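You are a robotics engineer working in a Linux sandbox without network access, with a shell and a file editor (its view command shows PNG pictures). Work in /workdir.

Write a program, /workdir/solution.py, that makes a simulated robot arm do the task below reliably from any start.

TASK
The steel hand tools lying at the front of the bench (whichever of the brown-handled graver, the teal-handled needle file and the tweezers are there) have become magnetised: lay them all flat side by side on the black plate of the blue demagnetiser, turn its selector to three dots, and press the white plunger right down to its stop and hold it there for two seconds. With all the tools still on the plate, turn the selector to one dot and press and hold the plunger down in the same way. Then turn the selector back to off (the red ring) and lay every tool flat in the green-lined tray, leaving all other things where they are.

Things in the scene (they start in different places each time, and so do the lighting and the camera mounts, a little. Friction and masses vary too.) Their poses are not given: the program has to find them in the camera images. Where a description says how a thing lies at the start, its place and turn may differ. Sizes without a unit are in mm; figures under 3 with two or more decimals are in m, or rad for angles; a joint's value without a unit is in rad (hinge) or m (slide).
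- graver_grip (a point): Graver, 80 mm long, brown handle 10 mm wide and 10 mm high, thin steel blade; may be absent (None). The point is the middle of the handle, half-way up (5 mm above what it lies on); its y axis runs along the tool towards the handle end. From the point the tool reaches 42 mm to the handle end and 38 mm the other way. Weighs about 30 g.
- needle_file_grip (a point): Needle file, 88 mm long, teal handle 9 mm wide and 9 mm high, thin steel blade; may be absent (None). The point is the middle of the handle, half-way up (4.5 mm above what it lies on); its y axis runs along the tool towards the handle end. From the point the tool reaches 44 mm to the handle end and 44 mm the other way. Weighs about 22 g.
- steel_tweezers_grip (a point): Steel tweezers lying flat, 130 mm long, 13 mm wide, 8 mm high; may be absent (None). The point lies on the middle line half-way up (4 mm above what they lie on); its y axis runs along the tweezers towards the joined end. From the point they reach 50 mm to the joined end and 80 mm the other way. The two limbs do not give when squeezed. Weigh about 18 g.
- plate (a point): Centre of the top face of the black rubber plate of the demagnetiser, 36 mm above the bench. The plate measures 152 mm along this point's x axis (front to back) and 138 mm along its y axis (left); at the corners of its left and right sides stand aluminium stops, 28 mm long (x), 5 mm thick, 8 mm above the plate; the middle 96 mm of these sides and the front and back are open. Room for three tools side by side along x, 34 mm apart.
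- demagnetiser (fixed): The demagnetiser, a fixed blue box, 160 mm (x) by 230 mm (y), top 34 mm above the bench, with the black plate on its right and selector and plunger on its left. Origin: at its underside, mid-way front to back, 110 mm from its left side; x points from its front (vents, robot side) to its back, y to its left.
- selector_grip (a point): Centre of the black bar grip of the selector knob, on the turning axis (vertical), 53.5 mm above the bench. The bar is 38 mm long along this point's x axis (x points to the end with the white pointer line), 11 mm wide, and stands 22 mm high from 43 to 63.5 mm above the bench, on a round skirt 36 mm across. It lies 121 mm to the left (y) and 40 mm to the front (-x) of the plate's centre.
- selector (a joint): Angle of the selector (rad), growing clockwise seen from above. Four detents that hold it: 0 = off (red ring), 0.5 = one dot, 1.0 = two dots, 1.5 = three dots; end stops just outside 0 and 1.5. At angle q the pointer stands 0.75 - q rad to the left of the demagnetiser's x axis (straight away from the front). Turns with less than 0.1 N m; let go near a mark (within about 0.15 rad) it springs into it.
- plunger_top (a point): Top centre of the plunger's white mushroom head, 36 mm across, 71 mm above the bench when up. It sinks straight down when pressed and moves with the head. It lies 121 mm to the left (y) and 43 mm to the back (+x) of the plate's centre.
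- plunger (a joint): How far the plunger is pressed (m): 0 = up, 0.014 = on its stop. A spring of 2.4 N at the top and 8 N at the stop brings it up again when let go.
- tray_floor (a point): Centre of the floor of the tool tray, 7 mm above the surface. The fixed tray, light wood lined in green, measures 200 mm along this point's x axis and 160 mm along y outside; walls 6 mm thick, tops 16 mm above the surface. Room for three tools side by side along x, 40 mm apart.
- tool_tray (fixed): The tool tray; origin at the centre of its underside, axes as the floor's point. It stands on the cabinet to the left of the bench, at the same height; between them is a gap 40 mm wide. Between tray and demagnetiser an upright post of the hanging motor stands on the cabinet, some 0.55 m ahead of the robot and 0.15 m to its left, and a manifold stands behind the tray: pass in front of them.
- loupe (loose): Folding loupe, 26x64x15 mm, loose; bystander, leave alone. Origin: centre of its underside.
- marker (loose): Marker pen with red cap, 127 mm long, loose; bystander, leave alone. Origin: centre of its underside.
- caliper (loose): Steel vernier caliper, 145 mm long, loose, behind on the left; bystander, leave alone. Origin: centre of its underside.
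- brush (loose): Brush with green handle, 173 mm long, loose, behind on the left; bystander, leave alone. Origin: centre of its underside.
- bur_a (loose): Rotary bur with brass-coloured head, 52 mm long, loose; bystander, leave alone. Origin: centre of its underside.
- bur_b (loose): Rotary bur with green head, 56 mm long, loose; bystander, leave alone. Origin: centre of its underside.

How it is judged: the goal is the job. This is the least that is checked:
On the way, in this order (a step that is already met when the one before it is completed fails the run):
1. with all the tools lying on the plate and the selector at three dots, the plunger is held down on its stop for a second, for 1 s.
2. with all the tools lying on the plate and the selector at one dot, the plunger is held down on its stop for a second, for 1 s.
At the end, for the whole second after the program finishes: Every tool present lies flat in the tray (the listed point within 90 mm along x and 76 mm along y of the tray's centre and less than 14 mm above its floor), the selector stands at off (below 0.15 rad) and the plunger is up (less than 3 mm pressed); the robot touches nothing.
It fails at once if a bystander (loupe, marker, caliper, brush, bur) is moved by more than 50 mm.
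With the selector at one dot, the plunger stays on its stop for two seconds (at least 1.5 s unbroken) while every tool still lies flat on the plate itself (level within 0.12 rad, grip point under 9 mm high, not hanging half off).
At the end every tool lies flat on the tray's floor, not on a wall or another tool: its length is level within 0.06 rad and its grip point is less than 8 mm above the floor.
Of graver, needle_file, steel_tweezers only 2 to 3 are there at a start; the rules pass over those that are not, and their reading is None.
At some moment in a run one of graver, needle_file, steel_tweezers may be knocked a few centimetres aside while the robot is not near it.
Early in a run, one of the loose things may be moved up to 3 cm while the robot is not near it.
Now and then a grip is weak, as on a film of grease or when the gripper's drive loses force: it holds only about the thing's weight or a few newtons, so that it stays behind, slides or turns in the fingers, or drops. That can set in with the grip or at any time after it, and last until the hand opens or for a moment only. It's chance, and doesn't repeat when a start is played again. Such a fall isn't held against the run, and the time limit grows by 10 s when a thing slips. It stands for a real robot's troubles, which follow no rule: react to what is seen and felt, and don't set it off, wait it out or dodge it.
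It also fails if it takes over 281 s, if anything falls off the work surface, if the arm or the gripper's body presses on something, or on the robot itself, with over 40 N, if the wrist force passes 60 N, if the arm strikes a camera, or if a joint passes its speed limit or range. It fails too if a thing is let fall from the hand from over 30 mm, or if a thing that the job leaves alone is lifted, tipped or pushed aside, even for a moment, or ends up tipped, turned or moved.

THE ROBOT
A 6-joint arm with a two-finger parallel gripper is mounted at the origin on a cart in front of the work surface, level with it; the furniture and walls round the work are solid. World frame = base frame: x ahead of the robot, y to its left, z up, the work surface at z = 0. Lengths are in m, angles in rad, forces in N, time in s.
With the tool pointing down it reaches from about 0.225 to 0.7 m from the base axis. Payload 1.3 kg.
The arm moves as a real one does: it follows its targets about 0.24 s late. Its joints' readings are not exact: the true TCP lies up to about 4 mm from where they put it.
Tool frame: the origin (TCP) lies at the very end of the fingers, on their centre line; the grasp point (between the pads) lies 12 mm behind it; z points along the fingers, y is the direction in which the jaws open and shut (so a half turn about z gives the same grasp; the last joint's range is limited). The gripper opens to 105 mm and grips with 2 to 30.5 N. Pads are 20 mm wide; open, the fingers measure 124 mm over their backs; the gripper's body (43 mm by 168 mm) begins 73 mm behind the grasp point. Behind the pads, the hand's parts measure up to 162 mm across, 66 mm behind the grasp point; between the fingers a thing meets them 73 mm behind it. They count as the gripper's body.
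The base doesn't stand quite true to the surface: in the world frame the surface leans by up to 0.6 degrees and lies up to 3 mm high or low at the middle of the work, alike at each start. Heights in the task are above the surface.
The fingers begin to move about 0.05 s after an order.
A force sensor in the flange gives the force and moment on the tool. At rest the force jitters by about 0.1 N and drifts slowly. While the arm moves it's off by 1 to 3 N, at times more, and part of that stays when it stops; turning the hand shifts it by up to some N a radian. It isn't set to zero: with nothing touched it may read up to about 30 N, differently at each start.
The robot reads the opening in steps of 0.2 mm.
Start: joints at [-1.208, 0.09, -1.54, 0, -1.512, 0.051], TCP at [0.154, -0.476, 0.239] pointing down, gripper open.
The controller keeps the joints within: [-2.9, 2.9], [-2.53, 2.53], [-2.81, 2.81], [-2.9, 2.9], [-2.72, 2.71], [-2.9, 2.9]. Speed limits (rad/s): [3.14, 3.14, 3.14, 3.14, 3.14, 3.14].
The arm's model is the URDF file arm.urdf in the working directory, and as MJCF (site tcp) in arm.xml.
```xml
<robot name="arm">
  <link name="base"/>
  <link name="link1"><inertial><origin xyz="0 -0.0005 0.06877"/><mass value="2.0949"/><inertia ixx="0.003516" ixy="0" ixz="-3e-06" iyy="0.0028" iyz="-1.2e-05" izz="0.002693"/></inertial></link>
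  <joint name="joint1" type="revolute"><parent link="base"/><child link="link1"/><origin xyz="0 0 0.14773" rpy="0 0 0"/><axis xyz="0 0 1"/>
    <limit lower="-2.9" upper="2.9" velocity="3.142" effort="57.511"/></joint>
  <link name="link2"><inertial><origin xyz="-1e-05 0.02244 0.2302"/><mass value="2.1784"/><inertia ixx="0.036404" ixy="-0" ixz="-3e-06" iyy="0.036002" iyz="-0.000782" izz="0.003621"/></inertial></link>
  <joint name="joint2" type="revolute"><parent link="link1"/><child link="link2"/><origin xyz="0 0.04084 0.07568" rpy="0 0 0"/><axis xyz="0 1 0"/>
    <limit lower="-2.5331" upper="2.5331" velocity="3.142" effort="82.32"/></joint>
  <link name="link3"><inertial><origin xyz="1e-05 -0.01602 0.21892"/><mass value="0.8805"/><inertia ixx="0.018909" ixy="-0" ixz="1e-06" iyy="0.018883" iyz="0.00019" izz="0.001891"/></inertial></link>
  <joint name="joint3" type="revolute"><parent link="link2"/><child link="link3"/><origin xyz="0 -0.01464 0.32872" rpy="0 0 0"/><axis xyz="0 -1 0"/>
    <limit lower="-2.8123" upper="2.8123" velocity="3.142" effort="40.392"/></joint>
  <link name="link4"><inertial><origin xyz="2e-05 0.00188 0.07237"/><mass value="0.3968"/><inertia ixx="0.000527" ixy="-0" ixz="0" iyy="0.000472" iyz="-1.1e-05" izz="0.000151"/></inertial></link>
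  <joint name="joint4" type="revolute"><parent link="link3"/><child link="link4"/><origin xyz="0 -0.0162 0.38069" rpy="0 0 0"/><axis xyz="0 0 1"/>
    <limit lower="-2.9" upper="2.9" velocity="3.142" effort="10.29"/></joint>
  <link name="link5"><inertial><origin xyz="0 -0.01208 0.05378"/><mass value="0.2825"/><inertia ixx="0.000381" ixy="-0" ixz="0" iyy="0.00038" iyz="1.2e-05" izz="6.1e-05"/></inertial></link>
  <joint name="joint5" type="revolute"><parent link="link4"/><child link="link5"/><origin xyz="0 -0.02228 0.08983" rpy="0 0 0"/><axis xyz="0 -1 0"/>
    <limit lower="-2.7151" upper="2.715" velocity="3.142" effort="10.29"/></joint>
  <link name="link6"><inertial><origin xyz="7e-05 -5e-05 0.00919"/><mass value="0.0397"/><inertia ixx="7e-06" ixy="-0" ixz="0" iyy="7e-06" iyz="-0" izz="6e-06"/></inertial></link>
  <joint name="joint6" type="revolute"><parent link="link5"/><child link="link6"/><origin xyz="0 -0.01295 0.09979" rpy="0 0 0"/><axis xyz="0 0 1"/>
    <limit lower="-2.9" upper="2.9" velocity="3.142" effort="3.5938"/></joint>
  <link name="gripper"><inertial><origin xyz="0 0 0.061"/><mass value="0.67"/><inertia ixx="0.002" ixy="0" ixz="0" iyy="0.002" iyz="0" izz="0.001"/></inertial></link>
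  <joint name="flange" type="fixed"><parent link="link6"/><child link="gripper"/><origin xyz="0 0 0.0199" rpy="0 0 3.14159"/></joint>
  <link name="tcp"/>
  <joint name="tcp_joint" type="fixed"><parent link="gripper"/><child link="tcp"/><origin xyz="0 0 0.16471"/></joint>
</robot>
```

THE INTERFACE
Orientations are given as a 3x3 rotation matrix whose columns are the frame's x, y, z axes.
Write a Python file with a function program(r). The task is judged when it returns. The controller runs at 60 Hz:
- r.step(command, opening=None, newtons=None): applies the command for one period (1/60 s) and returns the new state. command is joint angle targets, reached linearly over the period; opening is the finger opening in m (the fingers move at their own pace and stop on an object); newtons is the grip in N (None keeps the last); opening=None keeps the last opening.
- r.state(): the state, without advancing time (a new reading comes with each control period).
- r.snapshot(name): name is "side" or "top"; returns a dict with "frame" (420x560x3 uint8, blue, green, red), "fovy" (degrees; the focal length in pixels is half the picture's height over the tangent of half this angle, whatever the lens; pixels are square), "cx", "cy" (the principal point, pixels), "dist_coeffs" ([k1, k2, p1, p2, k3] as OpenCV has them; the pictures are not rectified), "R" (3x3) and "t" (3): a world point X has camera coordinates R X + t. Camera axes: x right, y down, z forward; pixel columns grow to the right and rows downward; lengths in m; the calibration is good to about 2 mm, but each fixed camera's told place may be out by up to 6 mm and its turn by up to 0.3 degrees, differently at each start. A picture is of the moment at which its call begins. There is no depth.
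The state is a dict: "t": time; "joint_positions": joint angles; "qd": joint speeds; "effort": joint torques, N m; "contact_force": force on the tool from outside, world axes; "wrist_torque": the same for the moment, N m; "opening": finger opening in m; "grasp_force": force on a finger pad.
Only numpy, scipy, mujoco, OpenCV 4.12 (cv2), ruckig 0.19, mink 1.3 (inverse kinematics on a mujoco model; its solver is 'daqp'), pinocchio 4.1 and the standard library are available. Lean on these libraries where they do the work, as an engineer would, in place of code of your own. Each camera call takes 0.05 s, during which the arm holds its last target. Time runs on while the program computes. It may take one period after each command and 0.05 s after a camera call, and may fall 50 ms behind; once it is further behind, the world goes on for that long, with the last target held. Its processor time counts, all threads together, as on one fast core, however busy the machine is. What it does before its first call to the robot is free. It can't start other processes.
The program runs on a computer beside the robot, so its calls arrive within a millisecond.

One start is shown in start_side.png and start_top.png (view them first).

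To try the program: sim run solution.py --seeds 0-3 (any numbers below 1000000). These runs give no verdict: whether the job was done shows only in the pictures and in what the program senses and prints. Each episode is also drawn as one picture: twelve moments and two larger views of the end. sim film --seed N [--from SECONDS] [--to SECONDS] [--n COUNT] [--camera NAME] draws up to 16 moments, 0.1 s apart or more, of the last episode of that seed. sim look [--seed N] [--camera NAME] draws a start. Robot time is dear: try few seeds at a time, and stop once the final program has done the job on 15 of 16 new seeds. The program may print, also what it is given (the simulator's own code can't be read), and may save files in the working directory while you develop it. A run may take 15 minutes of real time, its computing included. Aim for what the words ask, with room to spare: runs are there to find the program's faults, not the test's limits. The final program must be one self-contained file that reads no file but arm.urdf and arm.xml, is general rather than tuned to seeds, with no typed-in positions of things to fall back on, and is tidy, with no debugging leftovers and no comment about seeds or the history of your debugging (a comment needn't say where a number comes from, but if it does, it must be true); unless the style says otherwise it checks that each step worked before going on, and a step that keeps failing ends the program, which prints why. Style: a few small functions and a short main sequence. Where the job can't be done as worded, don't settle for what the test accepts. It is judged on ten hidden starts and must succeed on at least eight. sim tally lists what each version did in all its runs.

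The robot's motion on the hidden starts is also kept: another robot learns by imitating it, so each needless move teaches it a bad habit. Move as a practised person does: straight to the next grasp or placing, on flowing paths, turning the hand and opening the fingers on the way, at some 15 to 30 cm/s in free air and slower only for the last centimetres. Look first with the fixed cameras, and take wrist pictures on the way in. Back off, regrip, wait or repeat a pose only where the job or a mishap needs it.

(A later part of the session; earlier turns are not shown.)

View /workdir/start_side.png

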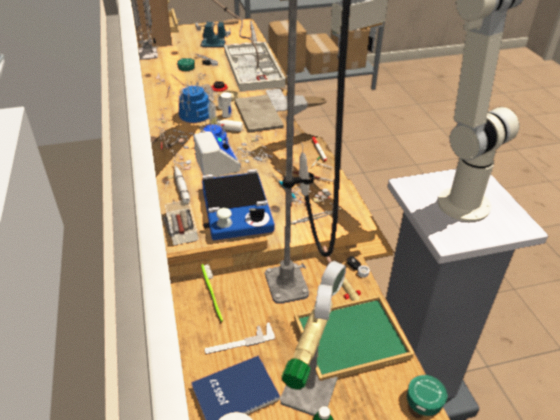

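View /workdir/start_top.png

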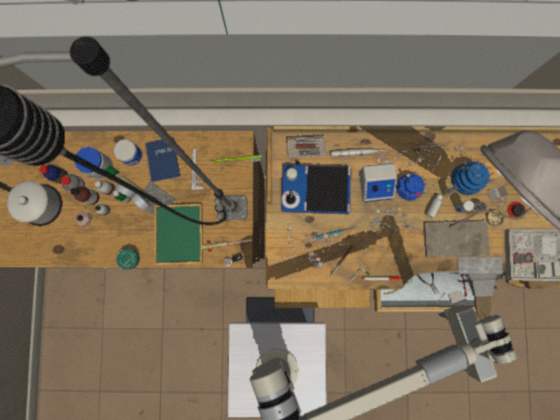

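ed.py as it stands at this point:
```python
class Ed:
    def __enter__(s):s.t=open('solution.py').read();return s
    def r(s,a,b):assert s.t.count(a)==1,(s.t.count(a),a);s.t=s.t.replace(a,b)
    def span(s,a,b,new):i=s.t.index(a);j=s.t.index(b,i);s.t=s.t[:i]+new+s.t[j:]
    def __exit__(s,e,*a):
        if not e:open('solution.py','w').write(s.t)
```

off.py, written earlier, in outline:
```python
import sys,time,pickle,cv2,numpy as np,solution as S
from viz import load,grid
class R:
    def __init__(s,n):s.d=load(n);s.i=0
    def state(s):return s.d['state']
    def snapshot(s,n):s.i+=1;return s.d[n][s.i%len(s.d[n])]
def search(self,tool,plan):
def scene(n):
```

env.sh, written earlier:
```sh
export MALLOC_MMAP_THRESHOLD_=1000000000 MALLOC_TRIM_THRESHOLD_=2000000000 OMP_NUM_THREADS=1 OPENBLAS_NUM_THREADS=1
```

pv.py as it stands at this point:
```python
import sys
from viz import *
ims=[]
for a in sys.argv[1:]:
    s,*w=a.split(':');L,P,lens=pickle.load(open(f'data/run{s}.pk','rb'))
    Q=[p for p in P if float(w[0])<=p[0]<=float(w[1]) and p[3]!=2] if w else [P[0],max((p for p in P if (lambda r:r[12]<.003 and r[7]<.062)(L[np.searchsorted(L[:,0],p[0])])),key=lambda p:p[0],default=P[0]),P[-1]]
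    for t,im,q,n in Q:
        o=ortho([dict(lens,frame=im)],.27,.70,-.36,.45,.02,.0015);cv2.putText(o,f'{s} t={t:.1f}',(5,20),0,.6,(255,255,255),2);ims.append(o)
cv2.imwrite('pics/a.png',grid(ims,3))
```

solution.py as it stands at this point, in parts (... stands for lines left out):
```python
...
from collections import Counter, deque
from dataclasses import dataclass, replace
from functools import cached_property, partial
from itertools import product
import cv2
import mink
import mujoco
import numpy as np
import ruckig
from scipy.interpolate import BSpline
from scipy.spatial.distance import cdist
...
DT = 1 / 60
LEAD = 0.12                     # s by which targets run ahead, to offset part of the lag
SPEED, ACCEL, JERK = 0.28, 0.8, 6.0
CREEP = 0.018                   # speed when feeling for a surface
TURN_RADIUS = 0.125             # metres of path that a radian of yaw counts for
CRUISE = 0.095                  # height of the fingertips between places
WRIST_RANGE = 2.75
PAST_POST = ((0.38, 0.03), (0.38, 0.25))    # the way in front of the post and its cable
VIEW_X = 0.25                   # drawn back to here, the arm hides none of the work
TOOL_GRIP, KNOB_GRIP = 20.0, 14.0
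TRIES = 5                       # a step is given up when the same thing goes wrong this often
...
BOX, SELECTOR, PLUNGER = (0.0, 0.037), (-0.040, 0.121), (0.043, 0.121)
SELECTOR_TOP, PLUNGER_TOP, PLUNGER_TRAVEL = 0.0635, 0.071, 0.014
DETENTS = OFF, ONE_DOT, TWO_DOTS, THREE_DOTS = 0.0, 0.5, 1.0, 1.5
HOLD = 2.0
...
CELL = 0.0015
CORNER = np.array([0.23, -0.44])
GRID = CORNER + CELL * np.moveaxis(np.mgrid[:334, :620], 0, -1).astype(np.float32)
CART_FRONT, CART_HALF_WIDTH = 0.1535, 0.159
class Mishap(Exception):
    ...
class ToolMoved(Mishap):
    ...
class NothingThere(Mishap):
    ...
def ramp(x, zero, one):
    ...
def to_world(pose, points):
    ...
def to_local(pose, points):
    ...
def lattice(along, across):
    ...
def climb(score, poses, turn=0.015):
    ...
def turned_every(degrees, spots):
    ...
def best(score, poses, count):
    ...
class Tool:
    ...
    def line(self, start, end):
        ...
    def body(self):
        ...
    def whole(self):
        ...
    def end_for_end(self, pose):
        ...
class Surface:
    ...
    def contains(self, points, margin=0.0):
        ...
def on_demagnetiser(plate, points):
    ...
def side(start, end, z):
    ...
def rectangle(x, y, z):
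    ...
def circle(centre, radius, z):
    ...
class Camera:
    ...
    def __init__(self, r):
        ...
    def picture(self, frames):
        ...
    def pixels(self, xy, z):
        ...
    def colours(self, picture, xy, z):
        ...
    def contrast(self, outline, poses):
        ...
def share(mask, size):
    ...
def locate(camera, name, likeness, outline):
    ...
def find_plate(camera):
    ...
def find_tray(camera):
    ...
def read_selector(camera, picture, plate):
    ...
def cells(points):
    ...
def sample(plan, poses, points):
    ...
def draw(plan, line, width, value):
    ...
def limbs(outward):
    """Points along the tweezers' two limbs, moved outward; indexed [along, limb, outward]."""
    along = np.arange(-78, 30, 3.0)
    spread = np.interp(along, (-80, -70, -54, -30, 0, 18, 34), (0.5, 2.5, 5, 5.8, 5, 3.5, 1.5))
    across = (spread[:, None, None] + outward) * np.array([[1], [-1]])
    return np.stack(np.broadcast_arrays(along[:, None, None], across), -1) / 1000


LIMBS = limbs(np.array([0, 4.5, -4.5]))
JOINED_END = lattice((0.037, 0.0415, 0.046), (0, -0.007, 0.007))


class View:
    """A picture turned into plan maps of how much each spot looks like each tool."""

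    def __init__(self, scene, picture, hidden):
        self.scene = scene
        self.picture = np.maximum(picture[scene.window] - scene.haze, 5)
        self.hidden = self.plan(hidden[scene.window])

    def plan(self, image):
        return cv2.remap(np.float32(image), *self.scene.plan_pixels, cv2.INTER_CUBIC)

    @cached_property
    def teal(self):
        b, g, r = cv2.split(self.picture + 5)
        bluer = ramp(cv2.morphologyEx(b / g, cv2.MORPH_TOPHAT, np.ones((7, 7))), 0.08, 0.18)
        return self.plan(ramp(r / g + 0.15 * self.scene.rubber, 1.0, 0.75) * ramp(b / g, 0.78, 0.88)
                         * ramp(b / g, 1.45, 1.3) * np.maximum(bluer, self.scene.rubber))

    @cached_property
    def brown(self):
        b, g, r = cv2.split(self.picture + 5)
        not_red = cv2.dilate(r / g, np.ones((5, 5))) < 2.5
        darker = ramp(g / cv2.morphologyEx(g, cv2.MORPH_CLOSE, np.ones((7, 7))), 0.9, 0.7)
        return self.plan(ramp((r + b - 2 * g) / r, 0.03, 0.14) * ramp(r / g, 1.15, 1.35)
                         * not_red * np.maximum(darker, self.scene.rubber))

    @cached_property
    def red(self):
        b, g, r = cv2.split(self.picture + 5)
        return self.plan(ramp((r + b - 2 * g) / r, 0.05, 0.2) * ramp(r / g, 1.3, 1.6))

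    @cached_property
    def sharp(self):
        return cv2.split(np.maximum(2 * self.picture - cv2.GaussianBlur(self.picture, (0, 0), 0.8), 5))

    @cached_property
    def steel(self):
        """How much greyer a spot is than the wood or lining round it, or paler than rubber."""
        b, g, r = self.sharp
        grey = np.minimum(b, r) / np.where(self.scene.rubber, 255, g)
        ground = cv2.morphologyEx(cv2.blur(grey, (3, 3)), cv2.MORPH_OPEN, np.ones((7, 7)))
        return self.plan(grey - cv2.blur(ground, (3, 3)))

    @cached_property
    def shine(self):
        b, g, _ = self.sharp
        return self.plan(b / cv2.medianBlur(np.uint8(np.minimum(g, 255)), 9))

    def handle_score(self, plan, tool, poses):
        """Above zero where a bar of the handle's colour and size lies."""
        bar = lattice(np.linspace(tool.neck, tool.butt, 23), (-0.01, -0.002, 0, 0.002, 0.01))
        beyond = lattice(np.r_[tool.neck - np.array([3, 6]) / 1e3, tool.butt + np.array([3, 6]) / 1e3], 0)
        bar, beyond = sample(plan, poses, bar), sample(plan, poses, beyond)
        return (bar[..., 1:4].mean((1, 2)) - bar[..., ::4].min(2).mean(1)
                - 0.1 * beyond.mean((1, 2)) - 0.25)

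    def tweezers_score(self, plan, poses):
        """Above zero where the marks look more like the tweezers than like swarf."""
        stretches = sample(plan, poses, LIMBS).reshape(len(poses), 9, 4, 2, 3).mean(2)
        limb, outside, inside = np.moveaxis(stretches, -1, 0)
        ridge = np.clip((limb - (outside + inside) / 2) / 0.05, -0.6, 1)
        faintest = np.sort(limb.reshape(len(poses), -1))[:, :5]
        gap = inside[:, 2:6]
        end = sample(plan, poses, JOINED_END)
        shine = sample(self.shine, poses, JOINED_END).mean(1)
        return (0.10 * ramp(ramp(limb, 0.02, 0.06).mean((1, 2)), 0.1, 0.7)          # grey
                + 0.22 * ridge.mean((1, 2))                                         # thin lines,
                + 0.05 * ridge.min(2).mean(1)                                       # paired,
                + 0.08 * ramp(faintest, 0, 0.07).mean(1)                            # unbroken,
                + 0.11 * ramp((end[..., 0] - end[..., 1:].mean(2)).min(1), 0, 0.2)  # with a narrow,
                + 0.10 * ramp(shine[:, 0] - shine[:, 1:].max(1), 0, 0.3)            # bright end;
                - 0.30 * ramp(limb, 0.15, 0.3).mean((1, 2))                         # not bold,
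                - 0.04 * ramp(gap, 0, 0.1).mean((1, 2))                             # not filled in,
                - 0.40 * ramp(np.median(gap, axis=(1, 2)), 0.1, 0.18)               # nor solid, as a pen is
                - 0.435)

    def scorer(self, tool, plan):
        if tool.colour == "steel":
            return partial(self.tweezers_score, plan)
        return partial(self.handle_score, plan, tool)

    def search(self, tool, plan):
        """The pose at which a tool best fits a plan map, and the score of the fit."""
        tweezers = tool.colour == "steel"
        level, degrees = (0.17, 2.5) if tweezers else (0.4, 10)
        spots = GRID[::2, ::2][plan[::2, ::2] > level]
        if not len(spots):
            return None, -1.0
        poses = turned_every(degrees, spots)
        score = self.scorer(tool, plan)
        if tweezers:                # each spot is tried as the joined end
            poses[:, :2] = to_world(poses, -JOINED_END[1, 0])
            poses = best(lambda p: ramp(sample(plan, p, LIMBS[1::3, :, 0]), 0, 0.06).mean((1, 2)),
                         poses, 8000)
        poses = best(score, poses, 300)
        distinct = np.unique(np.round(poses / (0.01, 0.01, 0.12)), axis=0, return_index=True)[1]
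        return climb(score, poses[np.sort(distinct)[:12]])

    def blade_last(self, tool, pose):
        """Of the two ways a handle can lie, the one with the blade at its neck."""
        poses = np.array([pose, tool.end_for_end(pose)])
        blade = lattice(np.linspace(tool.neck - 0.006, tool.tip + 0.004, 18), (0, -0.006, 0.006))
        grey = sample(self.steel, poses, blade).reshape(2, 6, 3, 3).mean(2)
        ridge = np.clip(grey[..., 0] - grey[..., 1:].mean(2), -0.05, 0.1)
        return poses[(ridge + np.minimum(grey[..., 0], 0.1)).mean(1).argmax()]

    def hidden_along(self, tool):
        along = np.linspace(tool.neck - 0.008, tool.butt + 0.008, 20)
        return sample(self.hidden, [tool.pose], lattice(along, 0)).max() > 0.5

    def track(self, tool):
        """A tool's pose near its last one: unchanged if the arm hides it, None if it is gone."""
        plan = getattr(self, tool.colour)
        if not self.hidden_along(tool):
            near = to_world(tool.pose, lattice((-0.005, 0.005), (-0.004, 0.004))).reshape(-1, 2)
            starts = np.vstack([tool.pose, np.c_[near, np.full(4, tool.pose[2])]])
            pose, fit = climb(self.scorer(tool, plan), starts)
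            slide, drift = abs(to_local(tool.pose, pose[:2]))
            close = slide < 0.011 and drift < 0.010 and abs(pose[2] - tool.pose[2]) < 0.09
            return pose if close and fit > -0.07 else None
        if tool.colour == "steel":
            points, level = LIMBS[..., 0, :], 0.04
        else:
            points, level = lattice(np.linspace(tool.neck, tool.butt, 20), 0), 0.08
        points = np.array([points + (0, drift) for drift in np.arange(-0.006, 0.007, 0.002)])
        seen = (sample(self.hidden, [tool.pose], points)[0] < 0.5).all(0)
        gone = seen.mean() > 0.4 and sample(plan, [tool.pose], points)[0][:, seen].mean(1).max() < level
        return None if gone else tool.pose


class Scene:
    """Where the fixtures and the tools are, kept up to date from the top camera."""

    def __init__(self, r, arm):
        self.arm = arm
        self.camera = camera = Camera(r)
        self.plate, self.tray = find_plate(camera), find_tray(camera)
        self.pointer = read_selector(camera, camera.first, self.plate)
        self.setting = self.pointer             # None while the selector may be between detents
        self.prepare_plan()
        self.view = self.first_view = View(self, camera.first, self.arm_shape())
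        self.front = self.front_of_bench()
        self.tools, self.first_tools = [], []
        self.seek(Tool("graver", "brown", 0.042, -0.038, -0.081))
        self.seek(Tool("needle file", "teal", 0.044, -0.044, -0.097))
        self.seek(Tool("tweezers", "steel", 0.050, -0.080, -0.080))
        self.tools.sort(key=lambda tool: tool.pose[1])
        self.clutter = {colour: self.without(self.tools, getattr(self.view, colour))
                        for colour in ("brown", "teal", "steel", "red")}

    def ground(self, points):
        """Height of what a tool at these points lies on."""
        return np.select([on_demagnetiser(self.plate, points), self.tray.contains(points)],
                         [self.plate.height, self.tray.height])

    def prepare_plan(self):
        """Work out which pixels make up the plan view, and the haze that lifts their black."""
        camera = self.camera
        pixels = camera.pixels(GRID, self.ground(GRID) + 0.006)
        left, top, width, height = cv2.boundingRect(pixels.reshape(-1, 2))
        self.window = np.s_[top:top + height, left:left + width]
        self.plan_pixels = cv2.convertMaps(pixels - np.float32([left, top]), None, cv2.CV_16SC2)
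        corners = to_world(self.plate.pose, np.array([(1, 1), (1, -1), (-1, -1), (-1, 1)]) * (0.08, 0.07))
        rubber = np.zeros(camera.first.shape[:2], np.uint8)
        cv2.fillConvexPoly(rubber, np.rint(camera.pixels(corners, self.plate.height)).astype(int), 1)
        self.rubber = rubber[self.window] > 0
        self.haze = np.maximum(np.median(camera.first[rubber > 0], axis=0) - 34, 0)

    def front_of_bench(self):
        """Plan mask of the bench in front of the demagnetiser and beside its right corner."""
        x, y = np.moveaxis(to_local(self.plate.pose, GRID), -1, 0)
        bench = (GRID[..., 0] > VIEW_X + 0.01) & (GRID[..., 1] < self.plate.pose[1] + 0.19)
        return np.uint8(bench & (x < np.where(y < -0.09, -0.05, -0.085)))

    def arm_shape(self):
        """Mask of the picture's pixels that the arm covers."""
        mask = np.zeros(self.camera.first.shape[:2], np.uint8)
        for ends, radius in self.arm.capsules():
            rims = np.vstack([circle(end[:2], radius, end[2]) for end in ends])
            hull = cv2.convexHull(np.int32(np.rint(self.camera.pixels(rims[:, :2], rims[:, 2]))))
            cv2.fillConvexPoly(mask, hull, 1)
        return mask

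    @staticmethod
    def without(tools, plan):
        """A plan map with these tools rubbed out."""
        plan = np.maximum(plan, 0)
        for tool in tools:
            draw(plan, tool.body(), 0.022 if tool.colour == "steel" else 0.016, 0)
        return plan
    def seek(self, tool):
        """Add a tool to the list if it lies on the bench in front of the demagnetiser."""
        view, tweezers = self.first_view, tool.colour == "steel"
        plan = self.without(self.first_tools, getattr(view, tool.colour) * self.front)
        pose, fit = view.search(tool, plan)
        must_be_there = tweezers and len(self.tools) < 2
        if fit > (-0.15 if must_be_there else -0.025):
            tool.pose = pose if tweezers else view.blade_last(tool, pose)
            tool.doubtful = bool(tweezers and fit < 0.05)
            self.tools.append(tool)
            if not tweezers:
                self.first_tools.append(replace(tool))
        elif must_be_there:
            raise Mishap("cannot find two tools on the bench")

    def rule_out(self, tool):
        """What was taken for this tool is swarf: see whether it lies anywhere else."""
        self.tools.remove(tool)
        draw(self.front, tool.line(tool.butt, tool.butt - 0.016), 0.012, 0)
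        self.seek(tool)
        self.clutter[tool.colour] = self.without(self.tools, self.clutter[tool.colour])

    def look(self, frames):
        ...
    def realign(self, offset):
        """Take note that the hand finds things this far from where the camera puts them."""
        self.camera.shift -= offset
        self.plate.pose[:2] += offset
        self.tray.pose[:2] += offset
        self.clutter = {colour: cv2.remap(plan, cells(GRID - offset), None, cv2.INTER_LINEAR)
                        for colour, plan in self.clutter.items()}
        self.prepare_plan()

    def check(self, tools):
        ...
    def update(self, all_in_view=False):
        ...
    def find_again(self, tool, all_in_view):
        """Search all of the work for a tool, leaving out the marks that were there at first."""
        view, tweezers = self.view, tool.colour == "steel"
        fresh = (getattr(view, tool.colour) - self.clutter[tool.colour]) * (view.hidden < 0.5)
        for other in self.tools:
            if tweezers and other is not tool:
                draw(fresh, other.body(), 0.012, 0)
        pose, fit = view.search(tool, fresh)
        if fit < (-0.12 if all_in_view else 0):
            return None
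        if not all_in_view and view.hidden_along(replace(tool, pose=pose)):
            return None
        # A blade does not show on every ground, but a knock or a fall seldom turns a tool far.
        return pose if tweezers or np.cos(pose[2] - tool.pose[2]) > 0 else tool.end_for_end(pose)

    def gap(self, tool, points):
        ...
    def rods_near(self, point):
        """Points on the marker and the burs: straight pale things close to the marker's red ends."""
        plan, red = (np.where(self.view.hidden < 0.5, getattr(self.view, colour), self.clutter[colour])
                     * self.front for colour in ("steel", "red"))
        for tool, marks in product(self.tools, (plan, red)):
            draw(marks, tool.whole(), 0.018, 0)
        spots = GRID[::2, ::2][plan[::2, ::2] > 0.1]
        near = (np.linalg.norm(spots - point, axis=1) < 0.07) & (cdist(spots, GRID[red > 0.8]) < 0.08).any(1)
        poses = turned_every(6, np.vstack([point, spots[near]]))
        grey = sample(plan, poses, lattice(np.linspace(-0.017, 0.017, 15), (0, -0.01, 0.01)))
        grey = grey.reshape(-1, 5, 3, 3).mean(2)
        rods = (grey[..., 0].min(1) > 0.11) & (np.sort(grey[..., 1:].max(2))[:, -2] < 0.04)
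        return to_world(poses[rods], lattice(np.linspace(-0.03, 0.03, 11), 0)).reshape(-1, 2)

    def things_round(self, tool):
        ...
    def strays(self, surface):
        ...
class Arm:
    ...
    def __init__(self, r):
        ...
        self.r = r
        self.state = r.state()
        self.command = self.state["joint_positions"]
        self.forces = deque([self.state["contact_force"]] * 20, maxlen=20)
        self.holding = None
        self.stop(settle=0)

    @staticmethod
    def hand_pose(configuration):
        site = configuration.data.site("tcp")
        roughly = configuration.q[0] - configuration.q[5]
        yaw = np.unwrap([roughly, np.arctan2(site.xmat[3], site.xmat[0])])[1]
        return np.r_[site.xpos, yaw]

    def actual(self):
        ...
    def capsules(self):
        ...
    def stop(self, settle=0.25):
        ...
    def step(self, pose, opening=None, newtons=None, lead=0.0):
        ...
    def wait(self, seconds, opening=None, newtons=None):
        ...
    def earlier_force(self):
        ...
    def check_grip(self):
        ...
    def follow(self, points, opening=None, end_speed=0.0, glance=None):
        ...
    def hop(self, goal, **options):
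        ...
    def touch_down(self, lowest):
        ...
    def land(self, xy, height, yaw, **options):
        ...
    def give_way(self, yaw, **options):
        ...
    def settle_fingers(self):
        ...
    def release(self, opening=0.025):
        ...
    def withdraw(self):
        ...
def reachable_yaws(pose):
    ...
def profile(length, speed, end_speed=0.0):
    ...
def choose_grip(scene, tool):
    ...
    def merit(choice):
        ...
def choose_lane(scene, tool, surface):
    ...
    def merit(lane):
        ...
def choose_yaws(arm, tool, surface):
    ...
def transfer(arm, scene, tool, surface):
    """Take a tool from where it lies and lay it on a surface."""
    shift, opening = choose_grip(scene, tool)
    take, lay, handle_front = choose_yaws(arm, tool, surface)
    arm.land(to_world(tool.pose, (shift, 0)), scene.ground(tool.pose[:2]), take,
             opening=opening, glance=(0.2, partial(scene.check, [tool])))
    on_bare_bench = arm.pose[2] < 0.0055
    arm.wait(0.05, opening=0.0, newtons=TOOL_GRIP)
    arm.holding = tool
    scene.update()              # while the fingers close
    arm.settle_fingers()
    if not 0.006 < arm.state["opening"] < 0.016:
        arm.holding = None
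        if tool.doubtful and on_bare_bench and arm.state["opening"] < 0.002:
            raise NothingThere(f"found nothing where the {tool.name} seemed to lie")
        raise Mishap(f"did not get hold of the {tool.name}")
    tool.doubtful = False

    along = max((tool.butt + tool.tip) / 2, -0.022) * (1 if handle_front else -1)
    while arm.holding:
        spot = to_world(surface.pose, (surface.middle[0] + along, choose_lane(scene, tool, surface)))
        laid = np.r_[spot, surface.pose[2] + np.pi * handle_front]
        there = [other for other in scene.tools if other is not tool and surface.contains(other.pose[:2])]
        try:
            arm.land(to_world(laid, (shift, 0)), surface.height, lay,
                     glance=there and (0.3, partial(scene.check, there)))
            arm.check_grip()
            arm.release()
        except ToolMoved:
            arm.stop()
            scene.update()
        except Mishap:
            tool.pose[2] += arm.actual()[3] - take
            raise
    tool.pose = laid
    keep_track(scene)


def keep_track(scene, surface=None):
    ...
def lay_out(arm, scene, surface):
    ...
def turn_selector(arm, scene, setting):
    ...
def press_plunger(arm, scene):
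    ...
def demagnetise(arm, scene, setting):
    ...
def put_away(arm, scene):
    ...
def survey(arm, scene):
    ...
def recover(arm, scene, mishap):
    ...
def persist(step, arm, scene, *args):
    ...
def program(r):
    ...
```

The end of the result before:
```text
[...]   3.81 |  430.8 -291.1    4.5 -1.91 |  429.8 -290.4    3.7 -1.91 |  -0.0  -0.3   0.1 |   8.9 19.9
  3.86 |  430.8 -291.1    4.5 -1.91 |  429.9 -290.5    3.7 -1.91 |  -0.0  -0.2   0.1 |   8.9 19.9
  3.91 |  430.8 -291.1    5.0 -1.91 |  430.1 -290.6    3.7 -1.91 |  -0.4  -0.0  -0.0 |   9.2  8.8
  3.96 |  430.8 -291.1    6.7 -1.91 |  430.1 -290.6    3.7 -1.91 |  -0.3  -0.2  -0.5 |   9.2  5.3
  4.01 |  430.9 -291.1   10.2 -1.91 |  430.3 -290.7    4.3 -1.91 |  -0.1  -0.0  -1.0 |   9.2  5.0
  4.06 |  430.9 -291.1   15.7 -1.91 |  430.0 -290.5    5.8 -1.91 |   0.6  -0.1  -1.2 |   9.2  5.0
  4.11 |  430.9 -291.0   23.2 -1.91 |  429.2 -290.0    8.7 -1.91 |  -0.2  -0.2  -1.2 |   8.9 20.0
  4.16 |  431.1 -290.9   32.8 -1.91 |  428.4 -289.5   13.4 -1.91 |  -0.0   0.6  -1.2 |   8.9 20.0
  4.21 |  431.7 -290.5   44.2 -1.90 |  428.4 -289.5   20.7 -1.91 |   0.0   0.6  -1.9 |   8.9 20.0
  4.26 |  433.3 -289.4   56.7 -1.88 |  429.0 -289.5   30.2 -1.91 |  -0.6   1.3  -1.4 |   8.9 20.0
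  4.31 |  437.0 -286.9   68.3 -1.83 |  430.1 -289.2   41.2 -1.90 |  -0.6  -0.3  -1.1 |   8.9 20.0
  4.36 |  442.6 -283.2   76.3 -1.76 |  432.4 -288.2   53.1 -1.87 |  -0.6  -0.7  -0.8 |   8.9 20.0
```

```bash
cd /workdir; . ./env.sh; cat > e6.py <<'E'
from ed import Ed
with Ed() as e:
    e.span("        self.prepare_plan()\n        self.view = self.first_view","    def ground",'''        self.first_hidden = self.arm_shape()
        self.prepare_plan()
        self.view = self.first_view
        self.front = self.front_of_bench()
        self.tools, self.first_tools = [], []
        self.seek(Tool("graver", "brown", 0.042, -0.038, -0.081))
        self.seek(Tool("needle file", "teal", 0.044, -0.044, -0.097))
        self.seek(Tool("tweezers", "steel", 0.050, -0.080, -0.080))
        self.tools.sort(key=lambda tool: tool.pose[1])

''')
    e.r("axis=0) - 34, 0)\n","axis=0) - 34, 0)\n        self.first_view = View(self, camera.first, self.first_hidden)\n")
    e.span("    @staticmethod\n    def without","    def seek",'''    def clutter(self, colour):
        """A plan map of the first picture, with the tools found in it rubbed out."""
        plan = np.maximum(getattr(self.first_view, colour), 0)
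        for tool in self.first_tools:
            draw(plan, tool.body(), 0.022 if tool.colour == "steel" else 0.016, 0)
        return plan

''')
    e.r('''        plan = self.without(self.first_tools, getattr(view, tool.colour) * self.front)
        pose, fit = view.search(tool, plan)
''','''        pose, fit = view.search(tool, self.clutter(tool.colour) * self.front)
''')
    e.r("            if not tweezers:\n                self.first_tools","            self.first_tools")
    e.r("        self.tools.remove(tool)\n","        self.tools.remove(tool)\n        self.first_tools = [first for first in self.first_tools if first.name != tool.name]\n")
    e.r("        self.clutter[tool.colour] = self.without(self.tools, self.clutter[tool.colour])\n","")
    e.span("        self.clutter = {colour: cv2.remap","        self.prepare_plan()","")
    e.r("self.clutter[colour]","self.clutter(colour)")
    e.r("        fresh = (getattr(view, tool.colour) - self.clutter[tool.colour]) * (view.hidden < 0.5)\n",'''        near = np.linalg.norm(GRID - np.float32(tool.pose[:2]), axis=-1) < 0.25
        fresh = (getattr(view, tool.colour) - self.clutter(tool.colour)) * (near & (view.hidden < 0.5))
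''')
    e.r("Search all of the work for a tool,","Search round a tool's last place,")
    e.r("            tool.pose[2] += arm.actual()[3] - take\n","            x, y, _, yaw = arm.actual()\n            tool.pose = np.array([x, y, tool.pose[2] + yaw - take])\n")
    e.r('''        if tool.colour == "steel":
            return partial(self.tweezers_score, plan)
        return partial(self.handle_score, plan, tool)
''','''        if tool.colour != "steel":
            return partial(self.handle_score, plan, tool)
        if tool.pose is None or tool.doubtful:
            return partial(self.tweezers_score, plan)
        return lambda poses: np.maximum(self.tweezers_score(plan, poses), self.toppled_score(plan, poses))
''')
    e.r("    def scorer(",'''    def toppled_score(self, plan, poses):
        """Above zero where tweezers lie on one limb: a solid steel strip with no red on it."""
        strip = lattice(np.linspace(-0.074, 0.048, 21), (0, -0.01, 0.01))
        grey = sample(plan, poses, strip)
        solid = ramp(grey[..., 0] - grey[..., 1:].mean(2), 0.12, 0.3)
        past_butt = ramp(sample(plan, poses, lattice((0.054, 0.058), 0)), 0.1, 0.3).mean((1, 2))
        taper = np.clip(grey[:, -3:, 0].mean(1) - grey[:, :3, 0].mean(1), -0.2, 0.2)
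        red = sample(self.red, poses, strip[:, 0]).max(1)
        return 0.6 * (solid.mean(1) - 0.8) + 0.1 * taper - 0.05 * past_butt - 0.2 * red

    def scorer(''')
E
python3 e6.py; cat > replay.py <<'E'
from off import *
class RR:
    def __init__(s,n):s.L,s.P,s.lens=pickle.load(open(f'data/run{n}.pk','rb'));s.k=0
    def at(s,t):s.k=max(i for i,p in enumerate(s.P) if p[0]<t+.06)
    def state(s):return dict(joint_positions=s.P[s.k][2],contact_force=np.zeros(3))
    def snapshot(s,n):return dict(s.lens,frame=s.P[s.k][1])
if __name__=='__main__':
  ims=[]
  for n,t,p in((111,45.9,(.388,.16,3.2)),(113,26.4,(.575,-.182,3.16))):
    r=RR(n);a=S.Arm(r);sc=S.Scene(r,a);r.at(t);a.state=r.state();tw=[x for x in sc.tools if x.colour=='steel'][0];tw.pose=np.array(p)
    for x in sc.tools:
        if x is not tw:x.pose=np.array([.39,.27,3.2]) if n==111 else np.array([.55,-.15,3.1])
    print(sc.update(True),tw.pose,fits[-1][:2]);d=sc.view.steel-sc.clutter('steel')
    ims+=[pic(sc)[::-1,::-1],cv2.cvtColor(np.clip(d*900+40,0,255).astype(np.uint8),8)[::-1,::-1]]
  cv2.imwrite('pics/a.png',cv2.resize(grid(ims,2),None,fx=1.5,fy=1.5))
E
python3 replay.py
```

View /workdir/pics/a.png

```text
False [0.388 0.16  3.2  ] (np.float32(-0.121151894), array([0.429, 0.271, 0.112]))
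True [ 0.579 -0.172  3.166] (np.float32(0.13984627), array([ 0.579, -0.172,  3.166]))
```

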